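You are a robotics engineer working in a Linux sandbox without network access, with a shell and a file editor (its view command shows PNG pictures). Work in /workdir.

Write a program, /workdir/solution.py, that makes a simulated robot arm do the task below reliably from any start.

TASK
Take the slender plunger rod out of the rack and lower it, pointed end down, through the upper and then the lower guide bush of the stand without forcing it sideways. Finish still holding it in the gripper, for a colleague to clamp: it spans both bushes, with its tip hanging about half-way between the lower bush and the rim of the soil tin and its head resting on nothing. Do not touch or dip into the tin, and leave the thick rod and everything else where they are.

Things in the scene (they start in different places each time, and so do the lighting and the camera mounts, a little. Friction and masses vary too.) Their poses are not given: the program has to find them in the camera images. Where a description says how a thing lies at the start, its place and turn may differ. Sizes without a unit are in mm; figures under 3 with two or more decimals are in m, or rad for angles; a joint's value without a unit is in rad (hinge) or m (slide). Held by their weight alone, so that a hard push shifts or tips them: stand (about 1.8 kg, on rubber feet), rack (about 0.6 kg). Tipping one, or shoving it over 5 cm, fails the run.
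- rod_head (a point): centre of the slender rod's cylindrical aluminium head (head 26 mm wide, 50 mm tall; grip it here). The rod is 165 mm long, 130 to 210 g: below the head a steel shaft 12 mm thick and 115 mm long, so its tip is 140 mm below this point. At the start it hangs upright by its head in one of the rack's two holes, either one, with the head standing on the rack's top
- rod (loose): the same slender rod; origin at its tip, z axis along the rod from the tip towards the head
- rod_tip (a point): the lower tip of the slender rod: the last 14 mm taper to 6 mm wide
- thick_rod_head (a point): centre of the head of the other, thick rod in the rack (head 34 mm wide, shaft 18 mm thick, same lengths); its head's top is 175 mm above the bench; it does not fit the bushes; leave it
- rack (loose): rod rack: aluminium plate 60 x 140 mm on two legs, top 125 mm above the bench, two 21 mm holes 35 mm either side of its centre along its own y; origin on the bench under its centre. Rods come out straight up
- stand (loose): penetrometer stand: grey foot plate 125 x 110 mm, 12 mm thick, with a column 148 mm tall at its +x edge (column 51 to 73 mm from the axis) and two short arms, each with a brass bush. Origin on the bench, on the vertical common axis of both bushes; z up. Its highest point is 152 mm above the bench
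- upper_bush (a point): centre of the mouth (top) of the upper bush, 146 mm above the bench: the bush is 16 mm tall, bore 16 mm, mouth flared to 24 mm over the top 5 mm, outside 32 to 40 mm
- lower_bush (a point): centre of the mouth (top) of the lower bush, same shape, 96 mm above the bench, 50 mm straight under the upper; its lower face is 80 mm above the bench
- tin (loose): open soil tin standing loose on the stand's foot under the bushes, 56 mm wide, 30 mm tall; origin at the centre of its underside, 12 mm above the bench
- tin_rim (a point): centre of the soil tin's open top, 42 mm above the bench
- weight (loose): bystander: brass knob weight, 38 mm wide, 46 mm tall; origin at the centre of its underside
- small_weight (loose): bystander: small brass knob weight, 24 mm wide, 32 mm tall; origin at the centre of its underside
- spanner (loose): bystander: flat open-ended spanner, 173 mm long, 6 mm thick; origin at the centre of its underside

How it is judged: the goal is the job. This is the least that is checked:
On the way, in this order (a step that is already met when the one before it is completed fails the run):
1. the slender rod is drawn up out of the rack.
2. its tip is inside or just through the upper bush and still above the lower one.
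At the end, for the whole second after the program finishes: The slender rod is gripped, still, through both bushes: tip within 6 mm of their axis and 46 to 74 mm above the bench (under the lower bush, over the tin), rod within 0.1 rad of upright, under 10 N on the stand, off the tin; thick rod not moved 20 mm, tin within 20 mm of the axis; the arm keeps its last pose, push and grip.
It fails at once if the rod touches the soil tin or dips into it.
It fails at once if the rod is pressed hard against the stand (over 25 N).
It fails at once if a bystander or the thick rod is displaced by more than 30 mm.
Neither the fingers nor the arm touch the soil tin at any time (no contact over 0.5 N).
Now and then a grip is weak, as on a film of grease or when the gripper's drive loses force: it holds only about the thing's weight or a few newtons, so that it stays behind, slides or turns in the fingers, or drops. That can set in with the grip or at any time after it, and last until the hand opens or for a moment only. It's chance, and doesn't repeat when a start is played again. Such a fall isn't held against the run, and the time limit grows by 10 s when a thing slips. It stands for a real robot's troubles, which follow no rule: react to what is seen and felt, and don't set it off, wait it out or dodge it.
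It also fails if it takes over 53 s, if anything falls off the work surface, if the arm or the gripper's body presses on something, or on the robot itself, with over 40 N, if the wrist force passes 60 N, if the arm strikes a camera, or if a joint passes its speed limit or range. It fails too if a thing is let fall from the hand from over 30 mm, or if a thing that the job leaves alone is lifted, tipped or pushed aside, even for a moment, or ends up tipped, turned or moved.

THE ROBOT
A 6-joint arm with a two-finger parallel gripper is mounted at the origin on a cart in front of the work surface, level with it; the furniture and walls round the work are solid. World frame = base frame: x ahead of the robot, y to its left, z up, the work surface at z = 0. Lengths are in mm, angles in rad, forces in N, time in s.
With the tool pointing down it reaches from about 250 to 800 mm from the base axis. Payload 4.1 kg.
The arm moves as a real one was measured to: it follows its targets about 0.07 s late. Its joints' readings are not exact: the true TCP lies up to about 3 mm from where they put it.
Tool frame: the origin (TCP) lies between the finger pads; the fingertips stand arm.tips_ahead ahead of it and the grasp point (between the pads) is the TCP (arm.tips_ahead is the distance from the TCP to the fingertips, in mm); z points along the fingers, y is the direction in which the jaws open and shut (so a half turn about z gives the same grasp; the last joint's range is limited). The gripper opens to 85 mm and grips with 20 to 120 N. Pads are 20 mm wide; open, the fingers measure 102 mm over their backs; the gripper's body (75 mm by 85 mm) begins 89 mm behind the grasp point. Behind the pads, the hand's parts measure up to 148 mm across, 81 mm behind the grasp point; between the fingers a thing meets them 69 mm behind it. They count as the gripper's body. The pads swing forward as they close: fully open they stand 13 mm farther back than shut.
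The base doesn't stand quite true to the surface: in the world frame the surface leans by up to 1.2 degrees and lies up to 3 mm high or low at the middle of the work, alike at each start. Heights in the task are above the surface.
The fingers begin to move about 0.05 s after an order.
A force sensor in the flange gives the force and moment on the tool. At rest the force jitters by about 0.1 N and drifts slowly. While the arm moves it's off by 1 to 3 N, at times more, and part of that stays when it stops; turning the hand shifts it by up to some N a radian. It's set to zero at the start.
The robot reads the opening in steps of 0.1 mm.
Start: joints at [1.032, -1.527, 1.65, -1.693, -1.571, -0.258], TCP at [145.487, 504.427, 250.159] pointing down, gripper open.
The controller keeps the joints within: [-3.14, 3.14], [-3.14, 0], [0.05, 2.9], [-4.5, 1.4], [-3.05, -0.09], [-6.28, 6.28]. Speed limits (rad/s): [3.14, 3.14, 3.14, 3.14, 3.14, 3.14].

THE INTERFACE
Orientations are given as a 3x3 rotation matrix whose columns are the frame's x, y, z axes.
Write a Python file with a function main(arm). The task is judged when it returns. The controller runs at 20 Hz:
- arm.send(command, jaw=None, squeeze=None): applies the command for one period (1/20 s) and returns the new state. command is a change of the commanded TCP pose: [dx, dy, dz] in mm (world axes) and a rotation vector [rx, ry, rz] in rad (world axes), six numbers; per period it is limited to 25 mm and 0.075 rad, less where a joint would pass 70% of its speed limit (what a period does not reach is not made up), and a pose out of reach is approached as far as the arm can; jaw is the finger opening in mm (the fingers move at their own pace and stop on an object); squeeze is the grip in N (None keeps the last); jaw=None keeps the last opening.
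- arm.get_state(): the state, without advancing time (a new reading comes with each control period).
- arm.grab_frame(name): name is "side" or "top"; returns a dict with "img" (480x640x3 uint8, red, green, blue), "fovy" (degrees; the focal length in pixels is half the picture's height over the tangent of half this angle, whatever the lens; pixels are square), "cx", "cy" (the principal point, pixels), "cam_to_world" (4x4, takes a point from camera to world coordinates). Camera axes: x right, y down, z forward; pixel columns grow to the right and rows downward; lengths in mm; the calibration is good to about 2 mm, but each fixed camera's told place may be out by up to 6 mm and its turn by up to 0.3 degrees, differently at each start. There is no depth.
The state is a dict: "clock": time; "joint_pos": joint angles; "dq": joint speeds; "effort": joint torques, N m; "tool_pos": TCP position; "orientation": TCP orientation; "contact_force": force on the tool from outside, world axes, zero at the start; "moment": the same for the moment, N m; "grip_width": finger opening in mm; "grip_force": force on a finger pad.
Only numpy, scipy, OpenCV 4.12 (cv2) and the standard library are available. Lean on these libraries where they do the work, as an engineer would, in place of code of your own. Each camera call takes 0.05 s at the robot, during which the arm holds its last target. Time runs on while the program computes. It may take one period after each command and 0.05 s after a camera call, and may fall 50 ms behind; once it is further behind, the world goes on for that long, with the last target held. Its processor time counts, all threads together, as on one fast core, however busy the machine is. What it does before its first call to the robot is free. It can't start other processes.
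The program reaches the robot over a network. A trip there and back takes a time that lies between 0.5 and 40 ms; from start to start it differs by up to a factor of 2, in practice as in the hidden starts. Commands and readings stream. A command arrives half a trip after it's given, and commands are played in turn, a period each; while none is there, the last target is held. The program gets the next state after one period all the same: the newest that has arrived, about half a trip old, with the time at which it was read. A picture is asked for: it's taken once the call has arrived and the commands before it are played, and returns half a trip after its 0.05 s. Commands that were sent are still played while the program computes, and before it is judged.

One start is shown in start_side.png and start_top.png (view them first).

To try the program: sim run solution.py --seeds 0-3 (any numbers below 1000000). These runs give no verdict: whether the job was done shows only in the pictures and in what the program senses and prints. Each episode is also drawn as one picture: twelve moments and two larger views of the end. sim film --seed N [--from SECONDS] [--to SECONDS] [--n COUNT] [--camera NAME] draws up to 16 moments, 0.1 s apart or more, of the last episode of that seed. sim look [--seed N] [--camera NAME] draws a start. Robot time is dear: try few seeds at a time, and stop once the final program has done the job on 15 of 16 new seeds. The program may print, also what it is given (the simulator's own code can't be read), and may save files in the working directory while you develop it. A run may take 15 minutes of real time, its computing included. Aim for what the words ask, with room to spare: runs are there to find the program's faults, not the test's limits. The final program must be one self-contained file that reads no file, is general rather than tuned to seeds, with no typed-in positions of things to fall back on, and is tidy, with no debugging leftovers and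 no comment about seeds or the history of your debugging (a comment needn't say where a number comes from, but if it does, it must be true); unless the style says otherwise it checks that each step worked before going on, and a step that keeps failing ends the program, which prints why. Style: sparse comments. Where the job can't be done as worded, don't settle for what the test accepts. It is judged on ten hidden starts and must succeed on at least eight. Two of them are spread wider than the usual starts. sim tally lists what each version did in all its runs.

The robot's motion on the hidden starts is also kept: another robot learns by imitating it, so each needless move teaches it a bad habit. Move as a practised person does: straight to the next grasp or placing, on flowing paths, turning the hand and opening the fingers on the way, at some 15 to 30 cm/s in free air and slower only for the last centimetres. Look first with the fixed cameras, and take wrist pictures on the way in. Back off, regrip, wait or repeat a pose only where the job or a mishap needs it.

View /workdir/start_side.png

View /workdir/start_top.png

```bash
cd /workdir; ls -la; sim --help; sim run --help; sim look --help; sim film --help; nproc; python3 -V
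```

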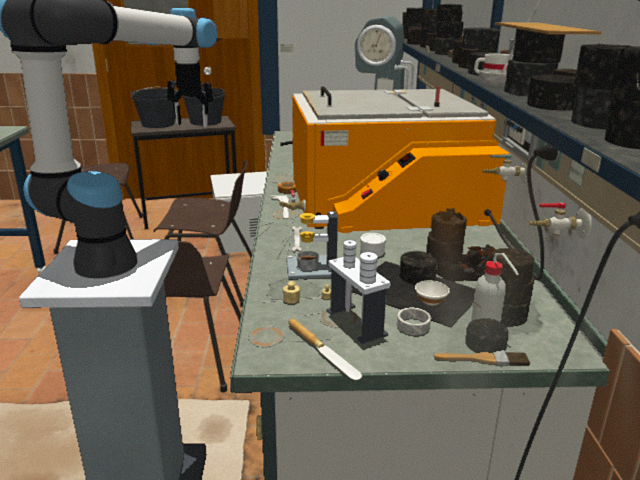

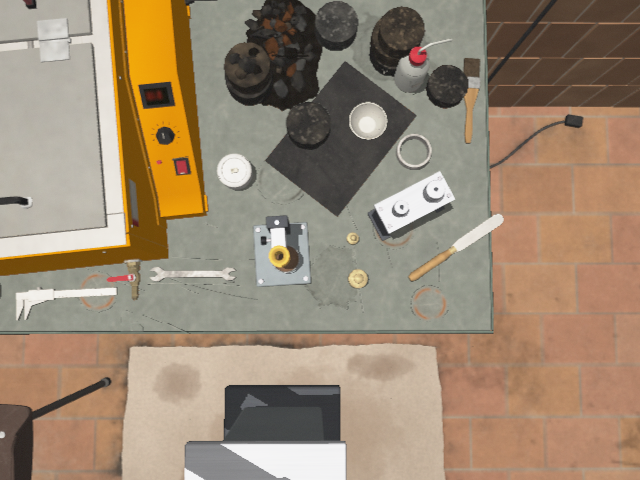

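```text
total 944
drwxr-xr-x  3 agent agent   4096 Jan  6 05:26 .
drwxr-xr-x 23 root  root    4096 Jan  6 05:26 ..
drwxr-xr-x  2 agent agent   4096 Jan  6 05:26 pics
-rw-r--r--  1 agent agent 548596 Jan  1  1970 start_side.png
-rw-r--r--  1 agent agent 402863 Jan  1  1970 start_top.png
usage: sim [-h] {run,look,film,tally} ...

positional arguments:
  {run,look,film,tally}

options:
  -h, --help            show this help message and exit
usage: sim run [-h] [--seeds SEEDS] [--film] program

positional arguments:
  program

options:
  -h, --help     show this help message and exit
  --seeds SEEDS
  --film
usage: sim look [-h] [--seed SEED] [--camera CAMERA]

options:
  -h, --help       show this help message and exit
  --seed SEED
  --camera CAMERA
usage: sim film [-h] [--seed SEED] [--from START] [--to STOP] [--n N]
                [--camera CAMERA]

options:
  -h, --help       show this help message and exit
  --seed SEED
  --from START
  --to STOP
  --n N
  --camera CAMERA
4
Python 3.13.15
```

```bash
cd /workdir; for s in 0 1 2 3; do sim look --seed $s; done; ls pics; sim tally; python3 -c "import cv2,scipy,numpy;print(cv2.__version__,scipy.__version__,numpy.__version__)"; pip list 2>/dev/null
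```

```text
picture: /workdir/pics/look_1.png
picture: /workdir/pics/look_2.png
picture: /workdir/pics/look_3.png
picture: /workdir/pics/look_4.png
look_1.png
look_2.png
look_3.png
look_4.png
no runs yet
4.12.0 1.16.1 2.3.5
```

View /workdir/pics/look_1.png

View /workdir/pics/look_2.png

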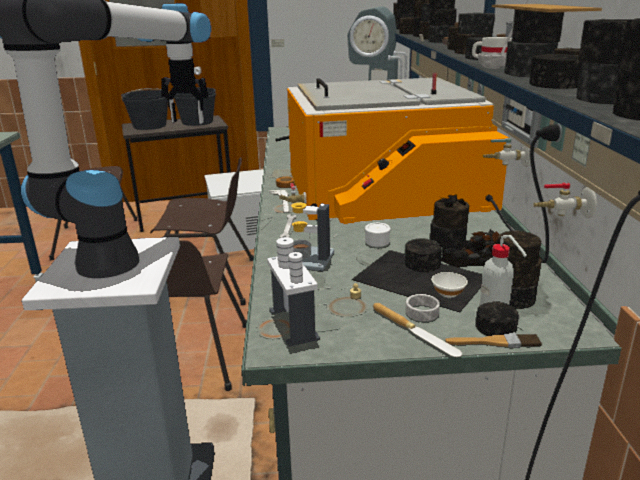

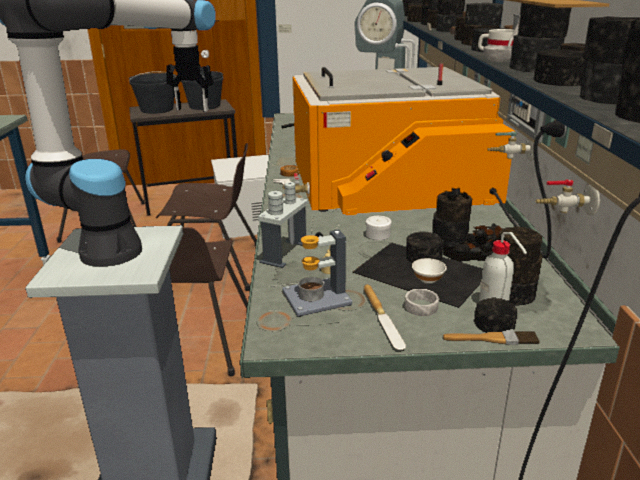

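```bash
cd /workdir; mkdir -p data dev; cat > dev/grab.py <<'E'
import numpy as np, pickle, time, os
def main(arm):
    s=arm.get_state()
    d={n:arm.grab_frame(n) for n in ("top","side")}
    d["top2"]=arm.grab_frame("top")
    d["state"]=s
    k=len(os.listdir("/workdir/data"))
    pickle.dump(d,open("/workdir/data/f_%d.pkl"%int(d["top"]["img"].sum()),"wb"))
    np.set_printoptions(precision=4,suppress=True)
    print(int(d["top"]["img"].sum()),s,arm.tips_ahead,[a for a in dir(arm) if a[0]!='_'])
    for n in ("top","side"): print({k:v for k,v in d[n].items() if k!="img"})
E
sim run dev/grab.py --seeds 0-1; ls data
```

```text
seed 0: ran (1.47 s)
  peaks (forces smoothed over 0.04 s; joint_speed as a share of its limit): {'wrist_N': 0.03, 'joint_speed': 0.0}
  printed:
    124996691 {'clock': 0.0, 'joint_pos': array([ 1.0319, -1.5271,  1.6496, -1.6932, -1.5708, -0.2581]), 'dq': array([ 0.0014, -0.0009, -0.0025, -0.0012, -0.0022, -0.0002]), 'effort': array([  0.1951, -25.205 , -22.9389,  -2.5226,   0.0015,   0.005 ]), 'tool_pos': array([145.4874, 504.4207, 250.1549]), 'orientation': array([[ 0.2771,  0.9608, -0.0001],
           [ 0.9608, -0.2771, -0.0001],
           [-0.0001, -0.    , -1.    ]]), 'contact_force': array([0., 0., 0.]), 'moment': array([-0.    , -0.0004,  0.0002]), 'grip_force': 0.0, 'grip_width': 85.376} 19.0 ['IKError', 'get_state', 'grab_frame', 'send', 'tips_ahead']
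    {'fovy': 38.044733204354095, 'cx': 322.0883539025084, 'cy': 234.38030461658354, 'cam_to_world': array([[   0.0027,   -0.9946,    0.1033,  429.6876],
           [  -1.    ,   -0.0021,    0.0053,  -93.101 ],
           [  -0.005 ,   -0.1033,   -0.9946, 1420.7536],
           [   0.    ,    0.    ,    0.    ,    1.    ]])}
    {'fovy': 46.13123492536746, 'cx': 326.85284828587123, 'cy': 230.7837242892303, 'cam_to_world': array([[    0.9974,    -0.0419,     0.0583,   470.8108],
           [   -0.07  ,    -0.3906,     0.9179, -1311.5539],
           [   -0.0157,    -0.9196,    -0.3925,   628.7234],
           [    0.    ,     0.    ,     0.    ,     1.    ]])}
seed 1: ran (1.48 s)
  peaks (forces smoothed over 0.04 s; joint_speed as a share of its limit): {'wrist_N': 0.03, 'joint_speed': 0.0}
  printed:
    120400912 {'clock': 0.0, 'joint_pos': array([ 1.0319, -1.5271,  1.6496, -1.6932, -1.5708, -0.2581]), 'dq': array([-0.0005,  0.0005, -0.0021, -0.0002,  0.003 ,  0.0021]), 'effort': array([  0.1978, -25.2214, -22.9327,  -2.5207,   0.0153,   0.0117]), 'tool_pos': array([145.4858, 504.4298, 250.1559]), 'orientation': array([[ 0.2771,  0.9608, -0.    ],
           [ 0.9608, -0.2771, -0.0001],
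           [-0.0001, -0.    , -1.    ]]), 'contact_force': array([0., 0., 0.]), 'moment': array([0.0045, 0.003 , 0.0017]), 'grip_force': 0.0, 'grip_width': 85.376} 19.0 ['IKError', 'get_state', 'grab_frame', 'send', 'tips_ahead']
    {'fovy': 38.044733204354095, 'cx': 322.0883539025084, 'cy': 234.38030461658354, 'cam_to_world': array([[  -0.0193,   -0.9967,    0.0788,  429.4907],
           [  -0.9998,    0.0194,    0.0002, -103.7609],
           [  -0.0017,   -0.0788,   -0.9969, 1416.1962],
           [   0.    ,    0.    ,    0.    ,    1.    ]])}
    {'fovy': 46.13123492536746, 'cx': 326.85284828587123, 'cy': 230.7837242892303, 'cam_to_world': array([[    0.9986,    -0.0267,     0.0461,   488.2547],
           [   -0.053 ,    -0.4224,     0.9048, -1306.7202],
           [   -0.0047,    -0.906 ,    -0.4232,   652.0635],
           [    0.    ,     0.    ,     0.    ,     1.    ]])}
2 run
f_120400912.pkl
f_124996691.pkl
```

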